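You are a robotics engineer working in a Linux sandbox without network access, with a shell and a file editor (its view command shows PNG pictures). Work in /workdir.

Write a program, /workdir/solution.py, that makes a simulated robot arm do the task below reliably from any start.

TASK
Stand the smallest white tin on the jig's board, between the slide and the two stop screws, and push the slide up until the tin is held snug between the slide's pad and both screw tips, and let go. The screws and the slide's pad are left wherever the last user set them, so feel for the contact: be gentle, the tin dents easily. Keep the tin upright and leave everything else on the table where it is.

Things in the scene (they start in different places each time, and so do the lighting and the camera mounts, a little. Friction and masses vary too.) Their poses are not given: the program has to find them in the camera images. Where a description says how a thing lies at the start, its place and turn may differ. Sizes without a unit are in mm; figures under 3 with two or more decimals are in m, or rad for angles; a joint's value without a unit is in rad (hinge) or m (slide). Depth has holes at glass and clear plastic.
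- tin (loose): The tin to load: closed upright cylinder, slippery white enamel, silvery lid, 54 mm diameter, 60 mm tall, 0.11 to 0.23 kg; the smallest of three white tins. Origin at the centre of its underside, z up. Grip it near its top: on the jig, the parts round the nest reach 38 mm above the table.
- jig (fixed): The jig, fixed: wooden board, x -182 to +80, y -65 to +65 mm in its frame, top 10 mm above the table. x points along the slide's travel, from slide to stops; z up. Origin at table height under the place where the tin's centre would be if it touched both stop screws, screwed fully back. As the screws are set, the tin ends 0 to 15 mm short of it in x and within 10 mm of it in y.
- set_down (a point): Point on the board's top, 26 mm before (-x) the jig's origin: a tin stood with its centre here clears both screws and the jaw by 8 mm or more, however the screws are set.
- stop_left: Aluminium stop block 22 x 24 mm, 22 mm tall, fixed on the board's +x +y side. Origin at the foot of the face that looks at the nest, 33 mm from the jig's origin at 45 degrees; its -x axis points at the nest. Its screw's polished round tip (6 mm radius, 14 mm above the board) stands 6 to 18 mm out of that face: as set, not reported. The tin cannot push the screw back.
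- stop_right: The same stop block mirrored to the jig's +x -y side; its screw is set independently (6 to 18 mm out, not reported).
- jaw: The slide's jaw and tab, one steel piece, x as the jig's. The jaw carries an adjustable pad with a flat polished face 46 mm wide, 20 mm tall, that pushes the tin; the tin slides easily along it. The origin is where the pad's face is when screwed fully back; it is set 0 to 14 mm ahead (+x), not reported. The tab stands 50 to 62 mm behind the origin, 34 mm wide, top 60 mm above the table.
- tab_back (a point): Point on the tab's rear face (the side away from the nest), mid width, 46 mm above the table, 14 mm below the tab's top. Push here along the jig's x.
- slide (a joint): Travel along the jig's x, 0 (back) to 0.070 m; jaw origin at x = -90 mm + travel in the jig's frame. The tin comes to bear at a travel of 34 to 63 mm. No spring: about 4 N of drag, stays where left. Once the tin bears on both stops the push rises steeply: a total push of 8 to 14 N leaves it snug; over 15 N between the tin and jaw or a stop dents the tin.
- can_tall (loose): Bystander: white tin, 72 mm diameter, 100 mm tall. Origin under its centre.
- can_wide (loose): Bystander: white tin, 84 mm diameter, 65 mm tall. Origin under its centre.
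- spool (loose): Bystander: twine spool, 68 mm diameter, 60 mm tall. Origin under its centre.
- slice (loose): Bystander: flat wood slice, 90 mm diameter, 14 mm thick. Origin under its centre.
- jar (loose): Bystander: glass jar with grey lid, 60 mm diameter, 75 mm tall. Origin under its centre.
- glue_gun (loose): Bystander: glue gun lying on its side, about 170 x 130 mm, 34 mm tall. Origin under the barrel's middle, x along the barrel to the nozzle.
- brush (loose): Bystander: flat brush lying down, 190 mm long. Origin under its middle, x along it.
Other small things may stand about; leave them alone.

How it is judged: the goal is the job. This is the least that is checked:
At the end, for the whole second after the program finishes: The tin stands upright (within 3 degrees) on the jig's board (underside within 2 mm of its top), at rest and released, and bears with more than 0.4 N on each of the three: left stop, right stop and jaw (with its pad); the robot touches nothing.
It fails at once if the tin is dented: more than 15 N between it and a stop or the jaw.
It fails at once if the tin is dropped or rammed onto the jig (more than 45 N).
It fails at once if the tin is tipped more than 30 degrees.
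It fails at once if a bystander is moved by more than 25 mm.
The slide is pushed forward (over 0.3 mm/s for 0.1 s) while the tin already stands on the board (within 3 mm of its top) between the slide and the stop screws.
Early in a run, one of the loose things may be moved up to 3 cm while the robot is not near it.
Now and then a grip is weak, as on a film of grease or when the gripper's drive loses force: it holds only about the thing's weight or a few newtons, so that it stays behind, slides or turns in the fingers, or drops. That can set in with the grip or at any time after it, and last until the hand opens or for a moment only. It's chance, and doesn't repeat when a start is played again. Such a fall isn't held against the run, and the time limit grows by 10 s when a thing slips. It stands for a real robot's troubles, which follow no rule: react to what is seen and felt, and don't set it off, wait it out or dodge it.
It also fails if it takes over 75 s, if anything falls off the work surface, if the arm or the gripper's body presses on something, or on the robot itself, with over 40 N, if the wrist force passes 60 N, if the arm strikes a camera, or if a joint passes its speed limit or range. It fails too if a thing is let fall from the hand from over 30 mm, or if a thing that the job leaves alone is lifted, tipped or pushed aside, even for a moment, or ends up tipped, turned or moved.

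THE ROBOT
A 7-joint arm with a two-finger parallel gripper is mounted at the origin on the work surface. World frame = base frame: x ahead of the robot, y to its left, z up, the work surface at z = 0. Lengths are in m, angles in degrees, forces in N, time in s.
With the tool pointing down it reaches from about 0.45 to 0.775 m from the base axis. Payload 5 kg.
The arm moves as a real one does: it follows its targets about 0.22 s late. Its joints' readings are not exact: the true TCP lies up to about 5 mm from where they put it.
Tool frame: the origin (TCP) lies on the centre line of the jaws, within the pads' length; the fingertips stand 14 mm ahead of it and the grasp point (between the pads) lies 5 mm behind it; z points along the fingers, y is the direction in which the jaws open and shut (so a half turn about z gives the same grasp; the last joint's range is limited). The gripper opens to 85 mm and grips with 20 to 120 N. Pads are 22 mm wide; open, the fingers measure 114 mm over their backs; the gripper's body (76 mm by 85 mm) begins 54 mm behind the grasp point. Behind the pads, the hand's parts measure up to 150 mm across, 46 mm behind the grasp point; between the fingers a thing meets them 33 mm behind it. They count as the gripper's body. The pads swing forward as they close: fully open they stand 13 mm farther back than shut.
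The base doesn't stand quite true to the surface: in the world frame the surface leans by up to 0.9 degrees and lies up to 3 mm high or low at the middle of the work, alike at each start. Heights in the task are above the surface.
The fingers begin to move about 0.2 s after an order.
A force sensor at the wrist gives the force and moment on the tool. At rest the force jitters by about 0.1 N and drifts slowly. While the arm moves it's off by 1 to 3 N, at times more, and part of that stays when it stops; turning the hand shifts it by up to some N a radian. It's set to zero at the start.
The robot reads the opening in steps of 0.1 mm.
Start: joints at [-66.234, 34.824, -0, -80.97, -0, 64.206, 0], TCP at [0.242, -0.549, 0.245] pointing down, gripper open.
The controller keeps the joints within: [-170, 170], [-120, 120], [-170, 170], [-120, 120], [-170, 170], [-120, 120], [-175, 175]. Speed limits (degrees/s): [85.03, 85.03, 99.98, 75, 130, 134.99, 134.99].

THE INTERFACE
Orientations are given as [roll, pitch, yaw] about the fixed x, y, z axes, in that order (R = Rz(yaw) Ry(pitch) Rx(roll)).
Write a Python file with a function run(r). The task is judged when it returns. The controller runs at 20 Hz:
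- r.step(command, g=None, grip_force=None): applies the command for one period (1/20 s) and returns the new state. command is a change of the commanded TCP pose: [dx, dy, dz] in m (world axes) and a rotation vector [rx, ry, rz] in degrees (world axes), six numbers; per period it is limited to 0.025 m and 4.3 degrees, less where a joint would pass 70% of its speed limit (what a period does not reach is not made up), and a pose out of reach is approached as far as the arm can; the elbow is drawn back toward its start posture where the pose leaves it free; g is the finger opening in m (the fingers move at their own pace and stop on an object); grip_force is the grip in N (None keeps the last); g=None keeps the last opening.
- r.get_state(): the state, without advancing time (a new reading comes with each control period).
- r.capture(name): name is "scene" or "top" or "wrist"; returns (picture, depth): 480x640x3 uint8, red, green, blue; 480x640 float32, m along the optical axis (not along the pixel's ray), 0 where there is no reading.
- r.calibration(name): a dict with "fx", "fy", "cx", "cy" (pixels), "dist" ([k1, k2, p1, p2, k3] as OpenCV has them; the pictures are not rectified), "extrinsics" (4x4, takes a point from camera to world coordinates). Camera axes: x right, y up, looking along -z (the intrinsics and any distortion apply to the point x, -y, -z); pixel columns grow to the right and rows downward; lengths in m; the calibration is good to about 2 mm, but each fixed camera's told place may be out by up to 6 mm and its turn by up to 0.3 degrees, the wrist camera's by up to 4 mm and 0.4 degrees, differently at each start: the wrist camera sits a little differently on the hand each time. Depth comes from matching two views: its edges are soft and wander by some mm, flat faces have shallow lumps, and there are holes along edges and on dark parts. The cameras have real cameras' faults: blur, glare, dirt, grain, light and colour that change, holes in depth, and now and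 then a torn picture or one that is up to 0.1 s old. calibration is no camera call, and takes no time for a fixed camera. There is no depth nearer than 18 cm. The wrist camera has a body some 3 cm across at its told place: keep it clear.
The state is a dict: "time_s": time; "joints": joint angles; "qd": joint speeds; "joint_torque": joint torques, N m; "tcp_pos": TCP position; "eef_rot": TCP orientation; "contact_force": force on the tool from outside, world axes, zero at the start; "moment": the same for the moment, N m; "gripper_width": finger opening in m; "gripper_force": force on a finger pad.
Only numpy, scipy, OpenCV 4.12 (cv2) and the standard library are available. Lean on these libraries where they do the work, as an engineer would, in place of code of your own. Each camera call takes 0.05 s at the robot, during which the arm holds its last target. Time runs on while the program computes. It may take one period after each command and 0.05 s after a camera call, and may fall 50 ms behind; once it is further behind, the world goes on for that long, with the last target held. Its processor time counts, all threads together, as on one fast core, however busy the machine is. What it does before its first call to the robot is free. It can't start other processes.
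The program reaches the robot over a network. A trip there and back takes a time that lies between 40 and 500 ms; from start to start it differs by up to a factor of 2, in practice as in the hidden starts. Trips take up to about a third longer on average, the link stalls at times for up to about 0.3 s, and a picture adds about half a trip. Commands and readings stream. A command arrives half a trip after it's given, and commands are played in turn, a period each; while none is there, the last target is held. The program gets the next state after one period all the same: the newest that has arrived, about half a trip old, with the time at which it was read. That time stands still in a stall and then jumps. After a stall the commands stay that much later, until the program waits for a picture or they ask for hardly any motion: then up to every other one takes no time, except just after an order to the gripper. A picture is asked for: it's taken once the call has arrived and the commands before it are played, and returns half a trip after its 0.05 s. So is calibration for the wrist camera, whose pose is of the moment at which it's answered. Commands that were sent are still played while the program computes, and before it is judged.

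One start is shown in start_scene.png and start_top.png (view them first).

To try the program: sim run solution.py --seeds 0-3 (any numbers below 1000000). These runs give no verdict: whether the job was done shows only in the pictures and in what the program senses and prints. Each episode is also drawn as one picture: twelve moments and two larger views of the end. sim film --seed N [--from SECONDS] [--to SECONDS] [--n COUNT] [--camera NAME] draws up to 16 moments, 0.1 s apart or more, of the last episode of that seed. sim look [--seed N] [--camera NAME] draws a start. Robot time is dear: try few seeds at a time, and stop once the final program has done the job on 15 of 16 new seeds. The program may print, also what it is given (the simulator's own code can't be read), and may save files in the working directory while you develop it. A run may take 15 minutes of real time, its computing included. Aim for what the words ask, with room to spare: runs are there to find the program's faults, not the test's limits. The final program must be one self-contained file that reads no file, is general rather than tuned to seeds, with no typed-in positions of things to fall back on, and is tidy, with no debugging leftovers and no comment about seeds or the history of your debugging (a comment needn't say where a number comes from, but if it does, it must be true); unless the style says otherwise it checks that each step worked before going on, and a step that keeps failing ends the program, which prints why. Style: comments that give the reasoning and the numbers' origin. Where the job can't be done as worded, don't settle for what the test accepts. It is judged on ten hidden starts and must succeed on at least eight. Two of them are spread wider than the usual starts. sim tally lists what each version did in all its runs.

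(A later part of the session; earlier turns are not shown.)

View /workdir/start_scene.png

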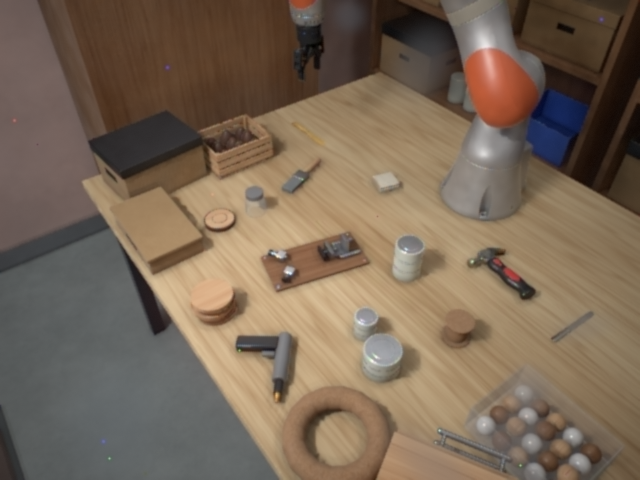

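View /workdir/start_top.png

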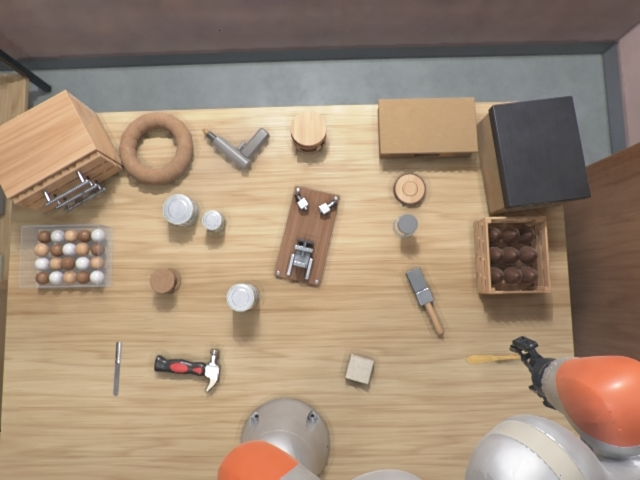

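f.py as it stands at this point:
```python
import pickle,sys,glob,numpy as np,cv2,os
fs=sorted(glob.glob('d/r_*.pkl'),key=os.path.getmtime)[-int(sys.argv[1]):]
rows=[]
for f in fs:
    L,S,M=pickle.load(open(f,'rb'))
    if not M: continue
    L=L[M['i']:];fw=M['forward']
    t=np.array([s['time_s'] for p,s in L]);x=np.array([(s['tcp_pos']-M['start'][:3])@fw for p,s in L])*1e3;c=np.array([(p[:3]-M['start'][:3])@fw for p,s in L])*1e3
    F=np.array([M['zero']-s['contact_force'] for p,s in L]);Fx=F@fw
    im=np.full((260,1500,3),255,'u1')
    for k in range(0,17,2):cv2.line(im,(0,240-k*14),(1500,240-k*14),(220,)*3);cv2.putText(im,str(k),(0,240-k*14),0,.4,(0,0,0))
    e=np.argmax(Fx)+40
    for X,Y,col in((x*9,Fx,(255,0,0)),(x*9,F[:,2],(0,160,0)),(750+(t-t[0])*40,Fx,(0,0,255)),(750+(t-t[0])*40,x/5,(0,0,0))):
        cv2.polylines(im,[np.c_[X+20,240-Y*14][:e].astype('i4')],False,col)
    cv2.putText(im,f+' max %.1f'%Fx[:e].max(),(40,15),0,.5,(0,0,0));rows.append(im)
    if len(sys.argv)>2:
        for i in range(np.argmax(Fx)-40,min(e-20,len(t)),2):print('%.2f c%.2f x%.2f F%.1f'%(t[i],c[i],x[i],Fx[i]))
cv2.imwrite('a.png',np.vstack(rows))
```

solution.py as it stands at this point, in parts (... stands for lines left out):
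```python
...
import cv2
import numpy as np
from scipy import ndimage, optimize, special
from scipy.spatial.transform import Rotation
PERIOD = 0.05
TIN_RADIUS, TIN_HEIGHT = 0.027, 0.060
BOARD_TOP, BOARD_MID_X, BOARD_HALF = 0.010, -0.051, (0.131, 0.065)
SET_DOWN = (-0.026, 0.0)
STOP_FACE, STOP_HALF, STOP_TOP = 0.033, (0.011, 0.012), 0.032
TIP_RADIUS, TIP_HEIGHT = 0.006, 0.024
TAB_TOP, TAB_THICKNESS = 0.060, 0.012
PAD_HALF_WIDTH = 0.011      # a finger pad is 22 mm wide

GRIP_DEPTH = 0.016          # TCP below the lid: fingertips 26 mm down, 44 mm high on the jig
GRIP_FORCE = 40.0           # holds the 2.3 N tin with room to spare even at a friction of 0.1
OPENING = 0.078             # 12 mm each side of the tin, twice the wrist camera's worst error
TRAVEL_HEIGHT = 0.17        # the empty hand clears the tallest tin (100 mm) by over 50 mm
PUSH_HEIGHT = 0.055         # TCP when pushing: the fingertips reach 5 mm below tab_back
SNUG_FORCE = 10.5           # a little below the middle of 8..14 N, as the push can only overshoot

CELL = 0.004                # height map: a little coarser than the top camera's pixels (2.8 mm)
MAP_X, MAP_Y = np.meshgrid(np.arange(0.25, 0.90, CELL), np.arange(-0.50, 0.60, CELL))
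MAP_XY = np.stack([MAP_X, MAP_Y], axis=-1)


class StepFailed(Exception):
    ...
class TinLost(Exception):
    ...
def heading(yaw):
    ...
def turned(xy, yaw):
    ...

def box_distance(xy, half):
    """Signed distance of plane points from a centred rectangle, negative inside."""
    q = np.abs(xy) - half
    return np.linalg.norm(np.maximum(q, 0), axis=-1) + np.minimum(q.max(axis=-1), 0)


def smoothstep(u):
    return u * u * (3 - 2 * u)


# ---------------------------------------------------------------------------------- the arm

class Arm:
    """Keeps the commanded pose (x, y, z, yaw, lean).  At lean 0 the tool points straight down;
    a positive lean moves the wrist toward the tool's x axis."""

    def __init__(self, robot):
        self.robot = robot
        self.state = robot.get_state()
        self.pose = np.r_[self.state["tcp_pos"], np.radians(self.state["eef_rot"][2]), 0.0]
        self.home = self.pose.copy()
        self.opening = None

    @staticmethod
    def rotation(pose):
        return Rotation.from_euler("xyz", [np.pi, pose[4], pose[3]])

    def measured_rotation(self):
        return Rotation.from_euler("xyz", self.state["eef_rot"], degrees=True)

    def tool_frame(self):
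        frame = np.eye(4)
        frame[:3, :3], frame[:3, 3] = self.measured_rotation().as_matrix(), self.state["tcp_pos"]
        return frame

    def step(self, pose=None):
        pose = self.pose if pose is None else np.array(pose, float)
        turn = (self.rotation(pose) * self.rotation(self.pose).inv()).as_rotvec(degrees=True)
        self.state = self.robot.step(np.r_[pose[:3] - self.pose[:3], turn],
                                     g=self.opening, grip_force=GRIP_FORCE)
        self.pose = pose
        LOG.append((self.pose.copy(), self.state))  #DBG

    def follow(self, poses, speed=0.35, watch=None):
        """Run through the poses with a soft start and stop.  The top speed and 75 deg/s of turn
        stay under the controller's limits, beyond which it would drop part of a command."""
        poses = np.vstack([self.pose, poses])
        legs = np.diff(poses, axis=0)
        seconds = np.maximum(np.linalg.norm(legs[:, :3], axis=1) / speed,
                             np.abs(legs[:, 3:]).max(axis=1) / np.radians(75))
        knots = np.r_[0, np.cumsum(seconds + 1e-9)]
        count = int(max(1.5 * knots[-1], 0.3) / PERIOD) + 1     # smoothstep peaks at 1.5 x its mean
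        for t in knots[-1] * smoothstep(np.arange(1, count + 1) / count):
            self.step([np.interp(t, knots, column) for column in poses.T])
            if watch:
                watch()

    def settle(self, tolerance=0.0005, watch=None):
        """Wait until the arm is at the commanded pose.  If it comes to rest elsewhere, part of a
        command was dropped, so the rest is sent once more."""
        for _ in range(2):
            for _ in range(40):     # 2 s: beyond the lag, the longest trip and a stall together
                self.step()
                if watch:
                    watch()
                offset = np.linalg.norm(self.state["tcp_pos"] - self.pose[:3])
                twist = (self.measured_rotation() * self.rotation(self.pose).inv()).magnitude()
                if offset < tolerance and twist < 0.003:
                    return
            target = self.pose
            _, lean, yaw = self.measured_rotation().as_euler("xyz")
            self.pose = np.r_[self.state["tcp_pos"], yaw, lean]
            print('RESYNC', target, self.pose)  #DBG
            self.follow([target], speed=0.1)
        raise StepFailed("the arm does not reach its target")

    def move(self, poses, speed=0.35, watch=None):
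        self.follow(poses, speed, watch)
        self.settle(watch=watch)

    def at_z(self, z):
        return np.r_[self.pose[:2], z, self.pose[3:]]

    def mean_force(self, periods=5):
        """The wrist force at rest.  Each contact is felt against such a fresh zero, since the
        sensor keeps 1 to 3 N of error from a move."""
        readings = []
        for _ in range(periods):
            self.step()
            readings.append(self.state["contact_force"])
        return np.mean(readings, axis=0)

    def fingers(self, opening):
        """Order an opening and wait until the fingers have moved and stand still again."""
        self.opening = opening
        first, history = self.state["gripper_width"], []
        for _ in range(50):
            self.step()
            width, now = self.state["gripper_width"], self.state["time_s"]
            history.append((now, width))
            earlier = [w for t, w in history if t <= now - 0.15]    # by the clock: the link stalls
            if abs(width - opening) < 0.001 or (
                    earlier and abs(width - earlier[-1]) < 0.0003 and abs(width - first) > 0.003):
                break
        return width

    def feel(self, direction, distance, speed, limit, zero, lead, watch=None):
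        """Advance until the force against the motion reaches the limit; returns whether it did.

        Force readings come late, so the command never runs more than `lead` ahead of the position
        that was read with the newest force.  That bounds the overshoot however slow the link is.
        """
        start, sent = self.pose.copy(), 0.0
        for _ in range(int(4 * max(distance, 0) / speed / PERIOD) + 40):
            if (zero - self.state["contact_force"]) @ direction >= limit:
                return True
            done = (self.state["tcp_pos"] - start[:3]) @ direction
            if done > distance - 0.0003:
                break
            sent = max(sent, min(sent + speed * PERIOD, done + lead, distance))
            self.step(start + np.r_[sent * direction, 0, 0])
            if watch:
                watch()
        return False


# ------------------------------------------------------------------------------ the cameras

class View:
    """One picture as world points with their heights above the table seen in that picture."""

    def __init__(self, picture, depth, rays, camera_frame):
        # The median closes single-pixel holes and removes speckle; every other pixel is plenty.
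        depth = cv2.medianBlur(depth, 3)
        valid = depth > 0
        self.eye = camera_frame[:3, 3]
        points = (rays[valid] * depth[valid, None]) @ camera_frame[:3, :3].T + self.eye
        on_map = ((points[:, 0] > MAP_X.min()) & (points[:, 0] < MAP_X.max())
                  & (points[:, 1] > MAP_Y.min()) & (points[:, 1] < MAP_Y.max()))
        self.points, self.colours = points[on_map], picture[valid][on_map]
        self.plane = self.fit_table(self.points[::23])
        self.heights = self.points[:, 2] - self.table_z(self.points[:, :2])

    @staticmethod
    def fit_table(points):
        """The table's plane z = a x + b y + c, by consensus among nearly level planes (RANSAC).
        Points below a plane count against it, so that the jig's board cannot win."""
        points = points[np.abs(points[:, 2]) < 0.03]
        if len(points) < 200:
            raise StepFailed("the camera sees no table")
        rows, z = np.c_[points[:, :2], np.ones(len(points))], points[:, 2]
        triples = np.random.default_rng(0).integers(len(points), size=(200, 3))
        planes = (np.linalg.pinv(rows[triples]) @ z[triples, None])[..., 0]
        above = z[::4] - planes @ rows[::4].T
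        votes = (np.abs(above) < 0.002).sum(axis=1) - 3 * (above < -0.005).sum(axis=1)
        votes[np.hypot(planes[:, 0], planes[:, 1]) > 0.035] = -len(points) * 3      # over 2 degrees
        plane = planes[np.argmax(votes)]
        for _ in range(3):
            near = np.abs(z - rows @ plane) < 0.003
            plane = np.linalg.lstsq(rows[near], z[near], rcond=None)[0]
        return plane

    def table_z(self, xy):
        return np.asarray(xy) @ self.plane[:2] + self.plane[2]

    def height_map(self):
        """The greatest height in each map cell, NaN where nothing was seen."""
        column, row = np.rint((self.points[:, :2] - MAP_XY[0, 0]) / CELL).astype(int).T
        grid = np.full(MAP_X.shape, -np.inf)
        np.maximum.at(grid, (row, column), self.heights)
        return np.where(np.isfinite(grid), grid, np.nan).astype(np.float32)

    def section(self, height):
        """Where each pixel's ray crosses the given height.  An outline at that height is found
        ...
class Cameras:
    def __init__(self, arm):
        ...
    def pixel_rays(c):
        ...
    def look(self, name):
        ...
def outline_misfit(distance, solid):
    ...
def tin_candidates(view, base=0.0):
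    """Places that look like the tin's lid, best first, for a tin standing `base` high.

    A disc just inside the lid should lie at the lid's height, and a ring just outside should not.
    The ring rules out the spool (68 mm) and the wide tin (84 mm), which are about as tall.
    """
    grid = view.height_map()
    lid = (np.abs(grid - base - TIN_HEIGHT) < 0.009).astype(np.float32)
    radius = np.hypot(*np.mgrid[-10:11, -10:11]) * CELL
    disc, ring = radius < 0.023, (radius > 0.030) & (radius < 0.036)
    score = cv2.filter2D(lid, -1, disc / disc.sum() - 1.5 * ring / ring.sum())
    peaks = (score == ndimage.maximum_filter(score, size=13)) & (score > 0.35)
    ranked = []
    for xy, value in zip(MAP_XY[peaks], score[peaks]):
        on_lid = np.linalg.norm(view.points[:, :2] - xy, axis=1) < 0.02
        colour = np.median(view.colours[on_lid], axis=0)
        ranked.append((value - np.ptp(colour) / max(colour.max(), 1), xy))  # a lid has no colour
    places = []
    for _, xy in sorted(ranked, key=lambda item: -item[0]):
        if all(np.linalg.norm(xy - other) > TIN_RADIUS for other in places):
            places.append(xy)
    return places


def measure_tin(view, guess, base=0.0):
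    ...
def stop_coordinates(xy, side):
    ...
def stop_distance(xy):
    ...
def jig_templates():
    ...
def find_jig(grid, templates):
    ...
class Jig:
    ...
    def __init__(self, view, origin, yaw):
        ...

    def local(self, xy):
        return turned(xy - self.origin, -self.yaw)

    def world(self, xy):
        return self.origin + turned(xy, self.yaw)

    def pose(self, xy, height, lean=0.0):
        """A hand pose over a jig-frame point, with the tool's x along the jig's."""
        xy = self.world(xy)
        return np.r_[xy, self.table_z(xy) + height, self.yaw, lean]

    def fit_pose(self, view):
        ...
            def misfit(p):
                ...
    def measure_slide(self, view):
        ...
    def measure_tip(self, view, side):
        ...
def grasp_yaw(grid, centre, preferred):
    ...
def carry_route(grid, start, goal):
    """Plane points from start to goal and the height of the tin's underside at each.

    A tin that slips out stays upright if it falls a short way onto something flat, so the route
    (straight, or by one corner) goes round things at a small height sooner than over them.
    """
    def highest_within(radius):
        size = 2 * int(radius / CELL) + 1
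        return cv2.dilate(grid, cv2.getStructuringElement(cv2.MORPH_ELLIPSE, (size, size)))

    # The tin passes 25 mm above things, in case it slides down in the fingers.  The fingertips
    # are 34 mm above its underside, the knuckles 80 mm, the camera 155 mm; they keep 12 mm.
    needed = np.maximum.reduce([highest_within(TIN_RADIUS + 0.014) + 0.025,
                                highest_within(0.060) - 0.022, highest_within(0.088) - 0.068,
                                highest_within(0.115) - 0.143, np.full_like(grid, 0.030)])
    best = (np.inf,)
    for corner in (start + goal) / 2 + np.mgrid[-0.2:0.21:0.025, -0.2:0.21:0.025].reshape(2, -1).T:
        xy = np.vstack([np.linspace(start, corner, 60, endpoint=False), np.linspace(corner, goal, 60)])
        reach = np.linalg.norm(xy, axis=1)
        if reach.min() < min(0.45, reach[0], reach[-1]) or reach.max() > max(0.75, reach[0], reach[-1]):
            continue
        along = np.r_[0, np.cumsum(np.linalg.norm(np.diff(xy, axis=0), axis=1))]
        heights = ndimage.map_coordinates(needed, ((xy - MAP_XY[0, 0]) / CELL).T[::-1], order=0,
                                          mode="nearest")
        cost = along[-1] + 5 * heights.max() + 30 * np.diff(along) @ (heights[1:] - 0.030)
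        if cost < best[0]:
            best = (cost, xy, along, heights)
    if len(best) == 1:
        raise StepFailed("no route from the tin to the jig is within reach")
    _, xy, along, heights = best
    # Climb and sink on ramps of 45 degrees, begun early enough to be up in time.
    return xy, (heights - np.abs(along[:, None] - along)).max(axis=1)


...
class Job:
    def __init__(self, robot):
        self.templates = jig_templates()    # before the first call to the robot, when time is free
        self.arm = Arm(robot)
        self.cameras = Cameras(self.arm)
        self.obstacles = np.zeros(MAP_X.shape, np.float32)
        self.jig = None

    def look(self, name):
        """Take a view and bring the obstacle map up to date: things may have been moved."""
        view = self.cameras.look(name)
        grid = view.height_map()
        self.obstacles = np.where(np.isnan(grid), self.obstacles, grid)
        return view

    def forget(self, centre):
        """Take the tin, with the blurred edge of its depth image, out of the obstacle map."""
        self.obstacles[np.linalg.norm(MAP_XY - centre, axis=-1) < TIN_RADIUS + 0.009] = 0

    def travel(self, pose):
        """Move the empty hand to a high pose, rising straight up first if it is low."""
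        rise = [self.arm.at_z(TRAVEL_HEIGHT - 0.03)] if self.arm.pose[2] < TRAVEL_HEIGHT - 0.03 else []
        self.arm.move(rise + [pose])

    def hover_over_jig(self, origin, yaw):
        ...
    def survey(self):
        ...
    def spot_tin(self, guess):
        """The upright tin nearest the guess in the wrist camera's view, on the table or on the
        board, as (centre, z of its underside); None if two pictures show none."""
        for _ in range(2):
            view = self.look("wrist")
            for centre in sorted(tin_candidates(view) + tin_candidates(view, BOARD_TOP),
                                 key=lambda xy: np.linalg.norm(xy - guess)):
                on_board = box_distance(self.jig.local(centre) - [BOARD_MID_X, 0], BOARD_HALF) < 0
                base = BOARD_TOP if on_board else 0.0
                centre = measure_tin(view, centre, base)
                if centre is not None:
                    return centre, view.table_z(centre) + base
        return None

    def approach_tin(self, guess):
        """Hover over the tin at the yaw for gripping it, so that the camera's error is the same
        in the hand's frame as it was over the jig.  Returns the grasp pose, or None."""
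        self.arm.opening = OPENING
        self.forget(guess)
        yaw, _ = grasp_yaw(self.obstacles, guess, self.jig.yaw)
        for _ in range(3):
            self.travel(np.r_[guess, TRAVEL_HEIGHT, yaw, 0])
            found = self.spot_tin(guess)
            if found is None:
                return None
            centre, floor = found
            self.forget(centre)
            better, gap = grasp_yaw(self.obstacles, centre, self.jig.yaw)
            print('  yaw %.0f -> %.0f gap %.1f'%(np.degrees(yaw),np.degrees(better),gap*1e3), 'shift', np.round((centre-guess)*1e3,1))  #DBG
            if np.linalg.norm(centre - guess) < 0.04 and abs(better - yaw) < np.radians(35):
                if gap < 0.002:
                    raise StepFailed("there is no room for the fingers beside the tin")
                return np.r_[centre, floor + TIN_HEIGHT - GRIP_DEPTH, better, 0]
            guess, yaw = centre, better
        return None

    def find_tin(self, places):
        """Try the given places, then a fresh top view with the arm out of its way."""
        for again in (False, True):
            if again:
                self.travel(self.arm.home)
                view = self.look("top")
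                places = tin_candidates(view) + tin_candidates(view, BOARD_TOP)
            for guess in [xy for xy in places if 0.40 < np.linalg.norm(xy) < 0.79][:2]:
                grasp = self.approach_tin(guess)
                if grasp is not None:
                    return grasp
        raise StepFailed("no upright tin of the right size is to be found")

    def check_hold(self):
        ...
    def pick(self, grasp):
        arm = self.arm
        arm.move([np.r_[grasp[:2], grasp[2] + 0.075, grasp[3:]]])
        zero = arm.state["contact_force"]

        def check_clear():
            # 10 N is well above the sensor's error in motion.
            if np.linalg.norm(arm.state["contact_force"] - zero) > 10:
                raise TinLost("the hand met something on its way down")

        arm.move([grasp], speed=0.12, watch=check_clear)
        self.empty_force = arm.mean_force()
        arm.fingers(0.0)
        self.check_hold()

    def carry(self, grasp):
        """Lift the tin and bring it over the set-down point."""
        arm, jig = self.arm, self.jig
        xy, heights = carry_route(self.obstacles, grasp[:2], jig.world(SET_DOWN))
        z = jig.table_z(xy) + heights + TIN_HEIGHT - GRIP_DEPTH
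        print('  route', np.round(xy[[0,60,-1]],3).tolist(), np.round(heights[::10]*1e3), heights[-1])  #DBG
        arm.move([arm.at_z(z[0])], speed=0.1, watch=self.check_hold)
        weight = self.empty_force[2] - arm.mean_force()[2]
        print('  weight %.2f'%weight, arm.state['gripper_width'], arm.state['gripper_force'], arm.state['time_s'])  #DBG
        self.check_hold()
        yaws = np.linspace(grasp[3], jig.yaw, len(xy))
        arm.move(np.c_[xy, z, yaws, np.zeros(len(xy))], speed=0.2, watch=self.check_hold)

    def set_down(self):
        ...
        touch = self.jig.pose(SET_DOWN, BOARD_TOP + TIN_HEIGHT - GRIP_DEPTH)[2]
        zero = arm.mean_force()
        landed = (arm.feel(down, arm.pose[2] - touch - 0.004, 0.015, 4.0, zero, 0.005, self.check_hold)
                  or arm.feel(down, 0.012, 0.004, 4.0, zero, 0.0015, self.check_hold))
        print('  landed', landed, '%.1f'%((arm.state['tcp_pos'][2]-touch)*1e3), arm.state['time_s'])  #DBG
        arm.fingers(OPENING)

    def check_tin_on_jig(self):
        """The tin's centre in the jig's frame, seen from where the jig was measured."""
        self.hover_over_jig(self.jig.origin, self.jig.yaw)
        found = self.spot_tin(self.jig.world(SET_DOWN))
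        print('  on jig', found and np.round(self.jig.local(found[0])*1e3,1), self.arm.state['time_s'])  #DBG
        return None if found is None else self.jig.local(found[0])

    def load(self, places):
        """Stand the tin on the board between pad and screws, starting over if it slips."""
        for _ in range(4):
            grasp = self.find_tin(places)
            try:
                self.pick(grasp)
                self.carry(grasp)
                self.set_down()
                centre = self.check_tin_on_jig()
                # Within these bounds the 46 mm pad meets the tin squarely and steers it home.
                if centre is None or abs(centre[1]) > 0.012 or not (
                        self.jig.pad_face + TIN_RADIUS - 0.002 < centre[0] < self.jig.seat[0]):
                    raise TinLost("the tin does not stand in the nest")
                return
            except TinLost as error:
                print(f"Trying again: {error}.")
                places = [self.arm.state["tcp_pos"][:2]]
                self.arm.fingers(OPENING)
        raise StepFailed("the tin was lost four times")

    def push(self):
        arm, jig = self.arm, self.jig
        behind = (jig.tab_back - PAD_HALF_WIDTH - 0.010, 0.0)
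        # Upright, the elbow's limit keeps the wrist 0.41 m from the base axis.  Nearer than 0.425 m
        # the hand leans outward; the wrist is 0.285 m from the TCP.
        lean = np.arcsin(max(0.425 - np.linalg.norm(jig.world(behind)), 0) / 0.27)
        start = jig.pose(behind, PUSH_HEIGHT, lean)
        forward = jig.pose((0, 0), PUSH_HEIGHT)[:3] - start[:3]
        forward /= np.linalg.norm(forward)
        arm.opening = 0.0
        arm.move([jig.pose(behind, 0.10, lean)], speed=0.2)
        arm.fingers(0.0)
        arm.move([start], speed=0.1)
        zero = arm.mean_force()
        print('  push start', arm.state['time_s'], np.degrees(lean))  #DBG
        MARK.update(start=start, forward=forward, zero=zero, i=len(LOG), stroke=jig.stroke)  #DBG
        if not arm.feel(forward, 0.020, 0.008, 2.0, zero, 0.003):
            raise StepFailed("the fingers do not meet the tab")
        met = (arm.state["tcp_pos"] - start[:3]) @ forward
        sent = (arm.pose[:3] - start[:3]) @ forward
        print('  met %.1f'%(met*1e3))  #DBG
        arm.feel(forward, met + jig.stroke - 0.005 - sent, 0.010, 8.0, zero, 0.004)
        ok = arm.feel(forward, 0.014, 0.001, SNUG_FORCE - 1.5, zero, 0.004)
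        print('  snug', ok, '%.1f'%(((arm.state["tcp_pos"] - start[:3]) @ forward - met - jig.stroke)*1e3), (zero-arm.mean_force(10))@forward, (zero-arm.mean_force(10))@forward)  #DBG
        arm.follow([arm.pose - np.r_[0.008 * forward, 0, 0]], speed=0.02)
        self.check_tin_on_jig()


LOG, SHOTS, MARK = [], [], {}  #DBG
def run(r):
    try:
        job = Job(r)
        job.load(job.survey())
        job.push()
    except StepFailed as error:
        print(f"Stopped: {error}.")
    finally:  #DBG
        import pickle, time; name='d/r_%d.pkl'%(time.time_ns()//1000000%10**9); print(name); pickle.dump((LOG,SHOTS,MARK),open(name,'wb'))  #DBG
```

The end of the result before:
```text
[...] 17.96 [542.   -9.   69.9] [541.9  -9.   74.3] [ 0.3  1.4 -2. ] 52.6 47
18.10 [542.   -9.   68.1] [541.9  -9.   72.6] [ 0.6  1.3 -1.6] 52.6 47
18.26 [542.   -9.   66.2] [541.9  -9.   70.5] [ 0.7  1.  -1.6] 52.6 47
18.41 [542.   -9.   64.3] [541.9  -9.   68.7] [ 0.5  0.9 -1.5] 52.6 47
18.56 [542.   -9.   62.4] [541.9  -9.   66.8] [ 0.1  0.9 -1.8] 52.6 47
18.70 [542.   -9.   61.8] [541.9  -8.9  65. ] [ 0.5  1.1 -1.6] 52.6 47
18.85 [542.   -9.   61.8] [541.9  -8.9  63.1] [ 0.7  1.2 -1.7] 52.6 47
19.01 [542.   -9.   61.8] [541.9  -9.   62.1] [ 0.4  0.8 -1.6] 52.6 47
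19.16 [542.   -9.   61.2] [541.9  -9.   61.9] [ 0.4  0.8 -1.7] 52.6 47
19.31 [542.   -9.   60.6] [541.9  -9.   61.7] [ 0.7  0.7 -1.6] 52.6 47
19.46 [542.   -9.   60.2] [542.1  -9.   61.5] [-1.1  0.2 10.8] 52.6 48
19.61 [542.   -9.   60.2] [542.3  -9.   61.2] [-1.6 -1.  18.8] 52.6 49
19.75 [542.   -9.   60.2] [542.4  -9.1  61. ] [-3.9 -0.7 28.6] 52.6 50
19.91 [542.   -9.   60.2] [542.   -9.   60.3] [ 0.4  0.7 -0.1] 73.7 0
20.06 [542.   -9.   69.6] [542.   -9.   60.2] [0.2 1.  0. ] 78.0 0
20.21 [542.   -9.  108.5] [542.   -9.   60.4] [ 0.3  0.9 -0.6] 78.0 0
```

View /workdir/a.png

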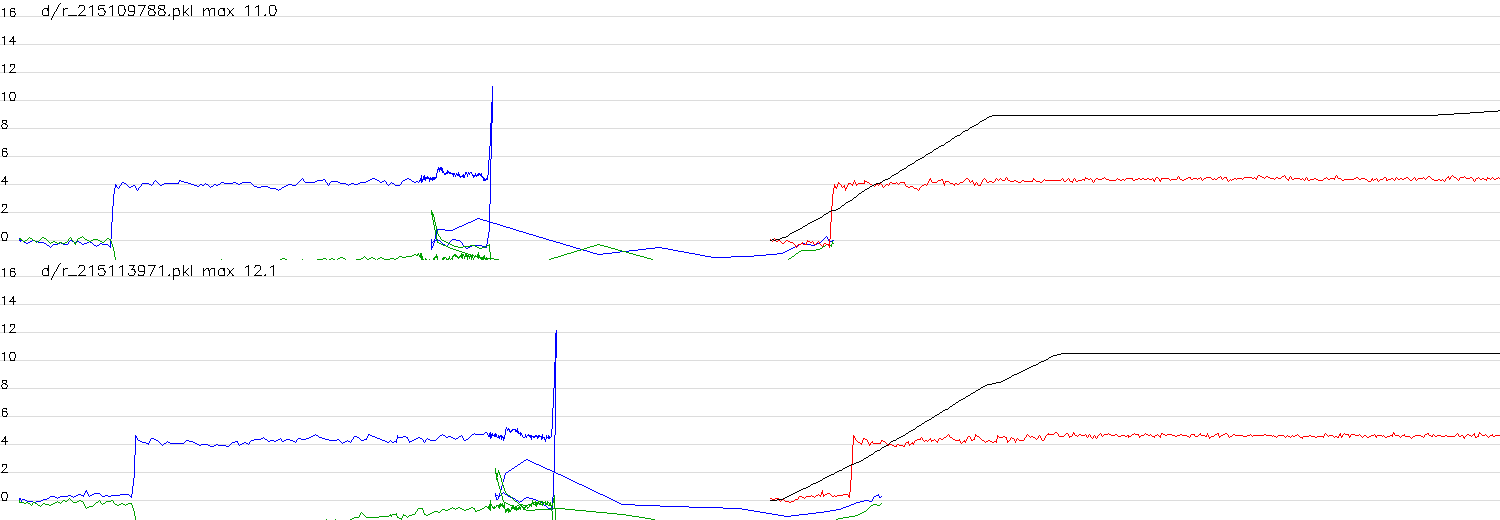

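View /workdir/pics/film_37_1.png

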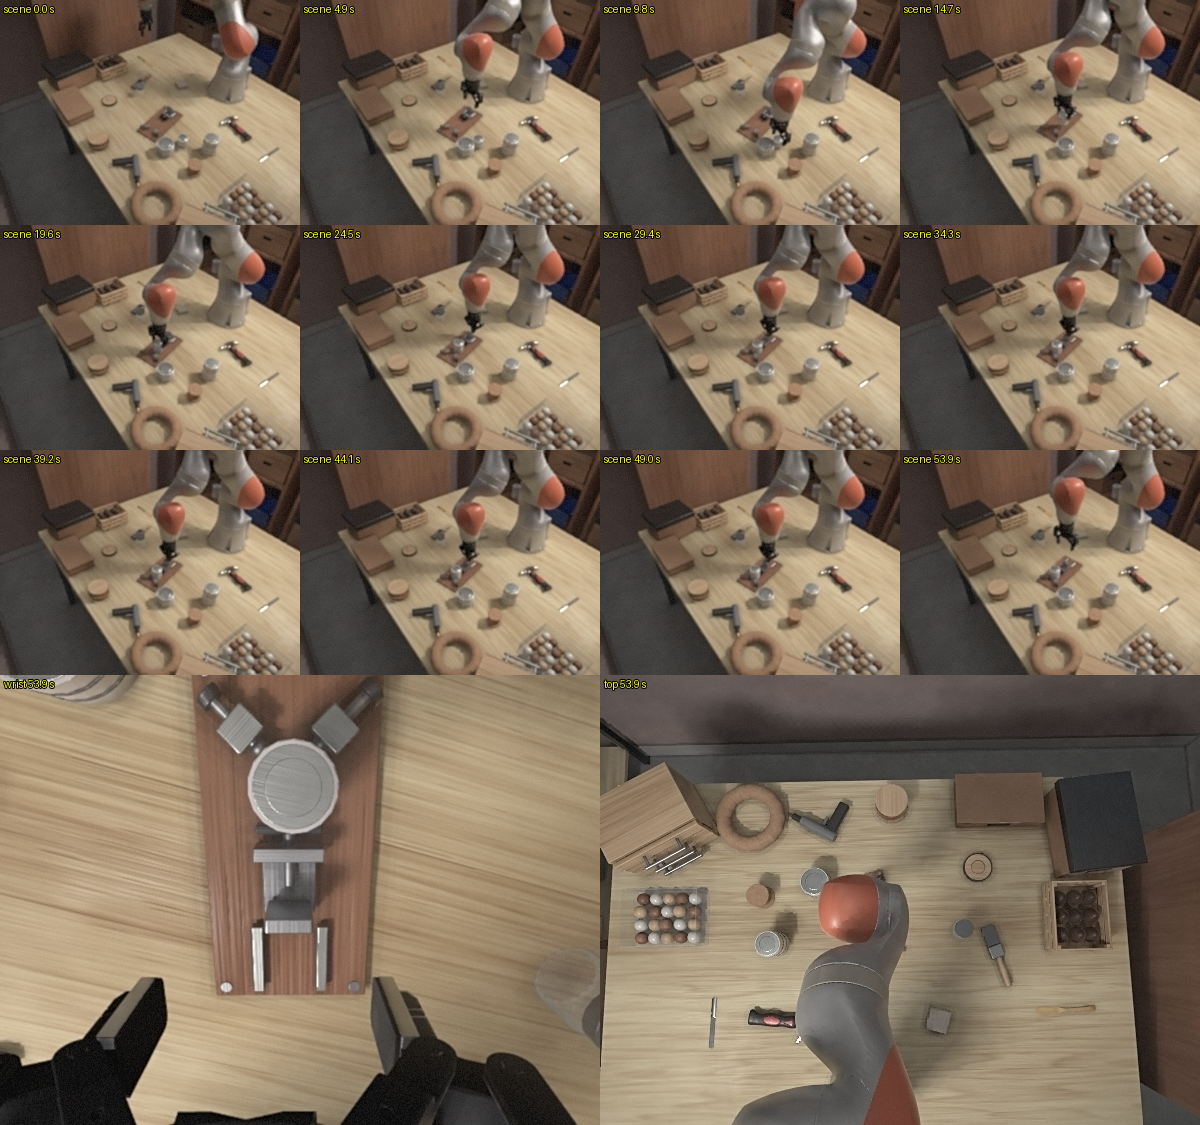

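```bash
cd /workdir; python3 - <<'E'
s=open('solution.py').read()
def rep(a,b):
    global s
    assert s.count(a)==1,a
    s=s.replace(a,b)
def between(a,b,new):
    global s
    i=s.index(a);j=s.index(b,i);s=s[:i]+new+s[j:]
rep("GRIP_FORCE = 40.0           # holds the 2.3 N tin with room to spare even at a friction of 0.1",
    "GRIP_FORCE = 25.0           # twice what the 2.3 N tin needs at a friction of only 0.1")
rep("SNUG_FORCE = 10.5           # a little below the middle of 8..14 N, as the push can only overshoot\n",
    "SNUG_FORCE = 11.0           # the middle of 8..14 N\n"
    "SEAT_STIFFNESS = 7000.0     # N per m commanded once the tin is seated, as measured in trial pushes\n")
rep('''def smoothstep(u):
    return u * u * (3 - 2 * u)
''','''def smoothstep(u):
    return u * u * (3 - 2 * u)


def highest_within(grid, radius):
    size = 2 * round(radius / CELL) + 1
    return cv2.dilate(grid, cv2.getStructuringElement(cv2.MORPH_ELLIPSE, (size, size)))
''')
between("    def follow(self","    def settle",'''    @staticmethod
    def leg_seconds(poses, speed):
        """The time that each short leg of a path needs.  The controller drops what goes beyond 70%
        of a joint's speed limit or 86 deg/s of turn, so joints keep to 60% and turns to 75 deg/s.
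        The link lengths are a KUKA iiwa 14's; they reproduce the given start pose."""
        x, y, z, yaw, lean = poses.T
        azimuth, reach, rise = np.arctan2(y, x), np.hypot(x, y), z + 0.285 - 0.36
        elbow = np.arccos(np.clip((reach**2 + rise**2 - 0.42**2 - 0.40**2) / (2 * 0.42 * 0.40), -1, 1))
        shoulder = np.arctan2(reach, rise) - elbow / 2
        angles = np.c_[azimuth, shoulder, elbow, shoulder + elbow, azimuth - yaw, yaw, lean]
        turning = np.abs(np.diff(angles, axis=0)) / np.radians([51, 51, 45, 81, 81, 75, 30])
        moving = np.linalg.norm(np.diff(poses[:, :3], axis=0), axis=1) / speed
        return np.maximum(turning.max(axis=1), moving)

    def follow(self, poses, speed=0.35, watch=None):
        """Run through the poses in straight legs, with a soft start and stop."""
        corners = np.vstack([self.pose, poses])
        poses = np.vstack([np.linspace(a, b, 12) for a, b in zip(corners, corners[1:])])
        knots = np.r_[0, np.cumsum(self.leg_seconds(poses, speed) + 1e-9)]
        count = int(max(1.5 * knots[-1], 0.3) / PERIOD) + 1     # smoothstep peaks at 1.5 x its mean
        for t in knots[-1] * smoothstep(np.arange(1, count + 1) / count):
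            self.step([np.interp(t, knots, column) for column in poses.T])
            if watch:
                watch()

''')
between("    def mean_force","    def fingers",'''    def resting_force(self, wait=0.0):
        """The mean wrist force over 0.2 s, after a wait by the robot's clock (the link may stall).
        Contacts are felt against such a fresh zero, as the sensor keeps an error from each move."""
        begin, readings = self.state["time_s"] + wait, []
        while self.state["time_s"] < begin + 0.2 or not readings:
            self.step()
            if self.state["time_s"] > begin:
                readings.append(self.state["contact_force"])
        return np.mean(readings, axis=0)

''')
between("    def feel(self","# ------------------------------------------------------------------------------ the cameras",'''    def feel(self, direction, end, speed, lead, zero, limit, watch=None):
        """Advance until the force against the motion reaches the limit (True) or the command
        reaches `end`, a coordinate along the direction (False).

        Force readings come late, so the command never runs more than `lead` ahead of the position
        that was read with the newest force.  That bounds the overshoot however slow the link is.
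        """
        held = 0
        while (zero - self.state["contact_force"]) @ direction < limit:
            sent, done = self.pose[:3] @ direction, self.state["tcp_pos"] @ direction
            if sent > end - 1e-6:
                return False
            advance = np.clip(min(done + lead, end) - sent, 0, speed * PERIOD)
            held = held + 1 if advance < 0.1 * speed * PERIOD else 0
            if held > 30:       # 1.5 s is no stall of the link: something stops the hand
                break
            self.step(self.pose + np.r_[advance * direction, 0, 0])
            if watch:
                watch()
        return True


''')
rep("removes speckle; every other pixel is plenty.","removes speckle.")
between("    lid = (np.abs(grid - base","    places = []",'''    lid = np.float32(np.abs(grid - base - TIN_HEIGHT) < 0.009)
    radius = np.hypot(*np.mgrid[-10:11, -10:11]) * CELL
    disc, ring = radius < 0.023, (radius > 0.030) & (radius < 0.036)
    # Glare leaves holes in a lid's depth, so the disc is judged mainly by the part that is seen.
    seen = cv2.filter2D(np.float32(np.isfinite(grid)), -1, disc / disc.sum())
    score = (cv2.filter2D(lid, -1, disc / disc.sum()) / (0.8 * seen + 0.2)
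             - 1.5 * cv2.filter2D(lid, -1, ring / ring.sum()))
    peaks = (score == ndimage.maximum_filter(score, size=13)) & (score > 0.4)
    ranked = []
    for xy, value in zip(MAP_XY[peaks], score[peaks]):
        on_lid = np.linalg.norm(view.points[:, :2] - xy, axis=1) < 0.023
        colour = np.median(view.colours[on_lid], axis=0)
        ranked.append((value - np.ptp(colour) / max(colour.max(), 1), xy))  # a lid has no colour
''')
between("    def highest_within(radius)","    best = (np.inf,)",'''    # The tin passes 25 mm above things, in case it slides down in the fingers.  The fingertips
    # are 34 mm above its underside, the knuckles 80 mm, the camera 155 mm; they keep 12 mm.
    tight = np.maximum.reduce([
        highest_within(grid, TIN_RADIUS + 0.005) + 0.025, highest_within(grid, 0.060) - 0.022,
        highest_within(grid, 0.088) - 0.068, highest_within(grid, 0.115) - 0.143])
    # Sideways it keeps 17 mm, except at the route's ends, where it stands nearer to things anyway.
    at_ends = np.minimum(np.linalg.norm(MAP_XY - start, axis=-1),
                         np.linalg.norm(MAP_XY - goal, axis=-1)) < 0.025
    roomy = np.maximum(tight, highest_within(grid, TIN_RADIUS + 0.017) + 0.025)
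    needed = np.maximum(np.where(at_ends, tight, roomy), 0.030)
''')
rep("        self.jig = None\n","        self.fresh = np.zeros(MAP_X.shape, bool)    # the cells seen in the newest view\n        self.jig = None\n")
rep("        self.obstacles = np.where(np.isnan(grid), self.obstacles, grid)\n","        self.fresh = np.isfinite(grid)\n        self.obstacles = np.where(self.fresh, grid, self.obstacles)\n")
rep('''    def travel(self, pose):''','''    def possible_obstacles(self):
        """The obstacle map, with each loose thing outside the newest view grown by the 30 mm that
        it may have been moved since it was seen."""
        sure = ndimage.binary_closing(self.fresh, iterations=4) | self.jig.covers(MAP_XY, 0.004)
        grown = highest_within(np.where(sure, 0, self.obstacles), 0.030)
        return np.where(sure, self.obstacles, grown)

    def travel(self, pose):''')
rep('''    def pose(self, xy, height''','''    def covers(self, xy, margin=0.0):
        return box_distance(self.local(xy) - [BOARD_MID_X, 0], BOARD_HALF) < margin

    def pose(self, xy, height''')
rep('''                on_board = box_distance(self.jig.local(centre) - [BOARD_MID_X, 0], BOARD_HALF) < 0
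                base = BOARD_TOP if on_board else 0.0
''','''                base = BOARD_TOP if self.jig.covers(centre) else 0.0
''')
rep('''            self.travel(np.r_[guess, TRAVEL_HEIGHT, yaw, 0])
''','''            # 20 mm short of the tin, the view reaches round it on the fingers' side as well.
            hover = guess - 0.02 * heading(yaw)
            hover *= np.clip(np.linalg.norm(hover), 0.43, 0.76) / np.linalg.norm(hover)
            self.travel(np.r_[hover, TRAVEL_HEIGHT, yaw, 0])
''')
rep("< 0.79][:2]","< 0.79][:3]")
rep("grasp[2] + 0.075, grasp[3:]]])","grasp[2] + 0.085, grasp[3:]]])    # above the tallest tin")
rep("speed=0.12, watch=check_clear)\n        self.empty_force = arm.mean_force()\n","speed=0.1, watch=check_clear)\n")
between("        xy, heights = carry_route(self","    def check_tin_on_jig",'''        xy, heights = carry_route(self.possible_obstacles(), grasp[:2], jig.world(SET_DOWN))
        z = jig.table_z(xy) + heights + TIN_HEIGHT - GRIP_DEPTH
        print('  route', np.round(xy[[0,60,-1]],3).tolist(), np.round(heights[::10]*1e3), '%.3f'%heights[-1], arm.state['time_s'])  #DBG
        # A lift of 38 mm takes the fingertips clear of a tin that stays behind, so that the loss
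        # shows in the opening before the hand moves sideways.
        arm.move([arm.at_z(max(z[0], grasp[2] + 0.038))], speed=0.1, watch=self.check_hold)
        yaws = np.linspace(grasp[3], jig.yaw, len(xy))
        route = np.c_[xy, z, yaws, np.zeros(len(xy))]
        arm.move(route, speed=0.2, watch=self.check_hold)

    def set_down(self):
        """Lower the tin until the board takes its weight, and let go."""
        arm, down = self.arm, np.array([0, 0, -1.0])
        touch = self.jig.pose(SET_DOWN, BOARD_TOP + TIN_HEIGHT - GRIP_DEPTH)[2]
        # A tin that has slid down in the fingers lands up to 26 mm early.  The arm is stiff this
        # way (about 25 N/mm in trials), so the hand goes slowly from there and creeps at the end.
        if arm.pose[2] > touch + 0.028:
            arm.move([arm.at_z(touch + 0.028)], speed=0.1, watch=self.check_hold)
        zero = arm.resting_force()
        for _ in range(4):
            if not (arm.feel(down, -touch - 0.0025, 0.006, 0.0022, zero, 2.0, self.check_hold)
                    or arm.feel(down, -touch + 0.006, 0.0015, 0.0007, zero, 2.0, self.check_hold)):
                break       # 6 mm below the expected height it stands, and slides in a weak grip
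            arm.step(arm.at_z(arm.state["tcp_pos"][2] - 0.0001))    # take back the overshoot
            if (arm.resting_force(0.3) - zero)[2] > 0.8:    # the lightest tin weighs 1.1 N
                break
        else:
            raise StepFailed("the board does not take the tin's weight")
        print('  landed', _, '%.1f'%((arm.state['tcp_pos'][2]-touch)*1e3), arm.state['time_s'], 'peak %.1f'%max(s['contact_force'][2]-zero[2] for p,s in LOG[-40:]))  #DBG
        arm.fingers(OPENING)

''')
rep('''        """The tin's centre in the jig's frame, seen from where the jig was measured."""''','''        """The tin's centre in the jig's frame, seen from where the jig was measured, or None."""''')
s=s.replace('check_tin_on_jig','tin_on_jig')
between("    def push(self)","LOG, SHOTS, MARK = ",'''    def push(self):
        """Push the tab with the edge of the shut fingers until the tin is snug, and back off."""
        arm, jig = self.arm, self.jig
        gap = 0.011     # from finger to tab at the start; the camera may be out by some 6 mm
        behind = (jig.tab_back - PAD_HALF_WIDTH - gap, 0.0)
        # The elbow's range keeps the wrist 0.41 m or more from the base axis, so nearer than
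        # 0.425 m the hand leans outward, with the wrist 0.285 m from the TCP.
        lean = np.arcsin(max(0.425 - np.linalg.norm(jig.world(behind)), 0) / 0.285)
        start = jig.pose(behind, PUSH_HEIGHT, lean)
        forward = jig.pose((0, 0), PUSH_HEIGHT)[:3] - start[:3]
        forward /= np.linalg.norm(forward)
        arm.opening = 0.0
        arm.follow([jig.pose(behind, 0.10, lean)], speed=0.2)
        arm.fingers(0.0)
        arm.move([start], speed=0.1)
        zero = arm.resting_force()
        print('  push start', arm.state['time_s'], np.degrees(lean))  #DBG
        MARK.update(start=start, forward=forward, zero=zero, i=len(LOG), stroke=jig.stroke)  #DBG

        # Meeting the tab shows as half its 4 N of drag, and ties the measured stroke to the hand.
        if not arm.feel(forward, start[:3] @ forward + gap + 0.012, 0.008, 0.003, zero, 2.0):
            raise StepFailed("the fingers do not meet the tab")
        seated = arm.state["tcp_pos"] @ forward + jig.stroke
        print('  met %.1f'%((arm.state["tcp_pos"] - start[:3]) @ forward*1e3))  #DBG
        # The stroke is good to about 2 mm, so the last 5 mm are crept.
        if arm.feel(forward, seated - 0.005, 0.008, 0.0035, zero, 8.0):
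            arm.step(np.r_[arm.state["tcp_pos"], arm.pose[3:]])     # early: take back the overshoot
        force = 0.0
        for _ in range(8):
            if force < 7.0:
                # The arm gives about 1 mm per 11.5 N, so a lead of 1.2 mm cannot press over 14 N.
                if not arm.feel(forward, seated + 0.010, 0.001, 0.0012, zero, 8.0):
                    raise StepFailed("the tin does not come to bear on the screws")
            else:
                arm.step(arm.pose + np.r_[forward * (SNUG_FORCE - force) / SEAT_STIFFNESS, 0, 0])
            force = (zero - arm.resting_force(0.6)) @ forward
            print('  snug %.1f mm %.1f N'%((arm.state["tcp_pos"] @ forward - seated)*1e3, force))  #DBG
            if force > SNUG_FORCE - 1.5:
                break
        arm.follow([arm.pose - np.r_[0.008 * forward, 0, 0]], speed=0.02)
        if force <= SNUG_FORCE - 1.5:
            raise StepFailed("the push does not build up")
        return force

    def check_seated(self):
        centre = self.tin_on_jig()
        if centre is None or np.linalg.norm(centre - self.jig.seat) > 0.004:
            raise StepFailed("after the push the tin is not seen against both screws")


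''')
rep("        job.push()\n","""        force = job.push()
        job.check_seated()
        print(f"Done: the tin is seated, with a push of {force:.1f} N.")
""")
open('solution.py','w').write(s)
E
sim run solution.py --seeds 100-103; python3 f.py 4
```

View /workdir/a.png

```text
seed 100: ran (47.53 s, 0.67 s of it while the program computed)
  peaks (forces smoothed over 0.04 s; joint_speed as a share of its limit): {'wrist_N': 11.83, 'joint_speed': 0.55}
  printed:
      misfit 0.056 n 3990
      out 13.1
      out 9.7
      jig [ 668.7 -105.1] -16.15 tab -149.4 pad -72.9 stroke 38.9 seat [-7.  -2.8]
      misfit 0.051 n 3990
      out 13.3
      out 9.6
      jig [ 668.5 -105.1] -16.06 tab -149.1 pad -72.5 stroke 38.5 seat [-7.1 -3. ]
      tin [488.3 334.9  27. ] level 0.9 slope 0.004
      yaw -76 -> -56 gap 20.0 shift [14.3 30.9]
      route [[0.488, 0.335], [0.616, -0.006], [0.644, -0.098]] [34. 48. 87. 90. 87. 87. 49. 58. 63. 63. 60. 49.] 0.037 10.8583
      landed 0 -0.1 24.2083 peak 7.3
      tin [643.1 -96.3  27. ] level 0.9 slope 0.007
      on jig [-26.9   1.4] 26.35
      push start 28.85 0.0
      met 13.0
      snug 2.2 mm 10.5 N
      tin [ 661.8 -106.7   26.8] level 0.9 slope 0.006
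      on jig [-6.1 -3.4] 46.0917
    Done: the tin is seated, with a push of 10.5 N.
    d/r_215364123.pkl
seed 101: ran (50.34 s, 0.65 s of it while the program computed)
  peaks (forces smoothed over 0.04 s; joint_speed as a share of its limit): {'wrist_N': 12.05, 'joint_speed': 0.5}
  printed:
      misfit 0.065 n 3955
      out 11.7
      out 10.7
      jig [ 645.1 -156.4] 5.99 tab -150.6 pad -78.9 stroke 45.1 seat [-6.8 -0.8]
      misfit 0.064 n 3971
      out 11.5
      out 10.6
      jig [ 644.8 -156.6] 5.86 tab -150.3 pad -78.6 stroke 44.9 seat [-6.7 -0.7]
      tin [526.  217.7  26.8] level 0.7 slope 0.005
      yaw 86 -> -64 gap 12.2 shift [-24.    1.7]
      tin [527.5 218.7  26.6] level 0.6 slope 0.004
      yaw -64 -> -44 gap 20.0 shift [1.6 0.9]
      route [[0.528, 0.219], [0.498, 0.105], [0.619, -0.159]] [35. 34. 30. 30. 30. 33. 35. 39. 30. 30. 36. 55.] 0.037 14.1917
      landed 0 -0.2 26.1917 peak 6.0
      tin [ 617.1 -158.4   26.7] level 0.6 slope 0.004
      on jig [-27.7   1. ] 28.175
      push start 30.775 0.0
      met 11.3
      snug 2.6 mm 10.4 N
      tin [ 639.8 -157.8   26.7] level 0.6 slope 0.002
      on jig [-5.1 -0.7] 48.9167
    Done: the tin is seated, with a push of 10.4 N.
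    d/r_215372079.pkl
seed 102: ran (48.94 s, 0.88 s of it while the program computed)
  peaks (forces smoothed over 0.04 s; joint_speed as a share of its limit): {'wrist_N': 12.23, 'joint_speed': 0.56}
  printed:
      misfit 0.052 n 3708
      out 9.0
      out 14.5
      jig [ 620.5 -189.1] -4.64 tab -146.8 pad -74.2 stroke 39.9 seat [-7.3  4.7]
      misfit 0.046 n 3813
      out 8.8
      out 14.5
      jig [ 620.3 -189.1] -4.59 tab -146.8 pad -74.2 stroke 40.1 seat [-7.2  4.8]
      tin [471.1 335.4  26.8] level 0.9 slope 0.002
      yaw -85 -> -55 gap 17.4 shift [-22.9  -8.6]
      route [[0.471, 0.335], [0.633, 0.274], [0.595, -0.187]] [30. 40. 40. 40. 30. 30. 38. 96. 97. 97. 50. 37.] 0.037 11.3417
      landed 0 -0.2 26.0917 peak 7.4
      tin [ 593.5 -185.7   27. ] level 0.8 slope 0.001
      on jig [-27.2   1.2] 28.35
      push start 30.8667 0.0
      met 9.7
      snug 1.7 mm 10.7 N
      tin [ 614.2 -184.2   26.7] level 0.9 slope 0.003
      on jig [-6.6  4.3] 47.5083
    Done: the tin is seated, with a push of 10.7 N.
    d/r_215368234.pkl
seed 103: ran (48.64 s, 0.78 s of it while the program computed)
  peaks (forces smoothed over 0.04 s; joint_speed as a share of its limit): {'wrist_N': 13.19, 'joint_speed': 0.45}
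  printed:
      misfit 0.044 n 3916
      out 10.3
      out 17.5
      jig [ 549.4 -233.3] 12.12 tab -142.6 pad -73.2 stroke 36.6 seat [-9.7  6.5]
      misfit 0.050 n 3892
      out 10.6
      out 17.0
      jig [ 549.1 -233.5] 12.09 tab -142.3 pad -72.9 stroke 36.2 seat [-9.6  5.8]
      tin [575.5 380.9  26.9] level 0.8 slope 0.005
      yaw 92 -> 82 gap 15.5 shift [-10.5 -19.1]
      route [[0.576, 0.381], [0.475, -0.029], [0.524, -0.239]] [49. 80. 42. 87. 87. 87. 62. 30. 30. 36. 39. 59.] 0.037 10.2917
      landed 0 -0.0 26.2417 peak 8.5
      tin [ 523.6 -239.9   26.9] level 0.9 slope 0.004
      on jig [-26.3  -0.9] 28.3583
      push start 30.7667 0.0
      met 12.0
      snug 2.0 mm 11.1 N
      tin [ 539.5 -229.5   26.7] level 0.9 slope 0.004
      on jig [-8.6  5.9] 47.2083
    Done: the tin is seated, with a push of 11.1 N.
    d/r_215364748.pkl
seed 100 drawn, picture: /workdir/pics/film_41_100.png
seed 101 drawn, picture: /workdir/pics/film_41_101.png
seed 102 drawn, picture: /workdir/pics/film_41_102.png
seed 103 drawn, picture: /workdir/pics/film_41_103.png
4 run
```

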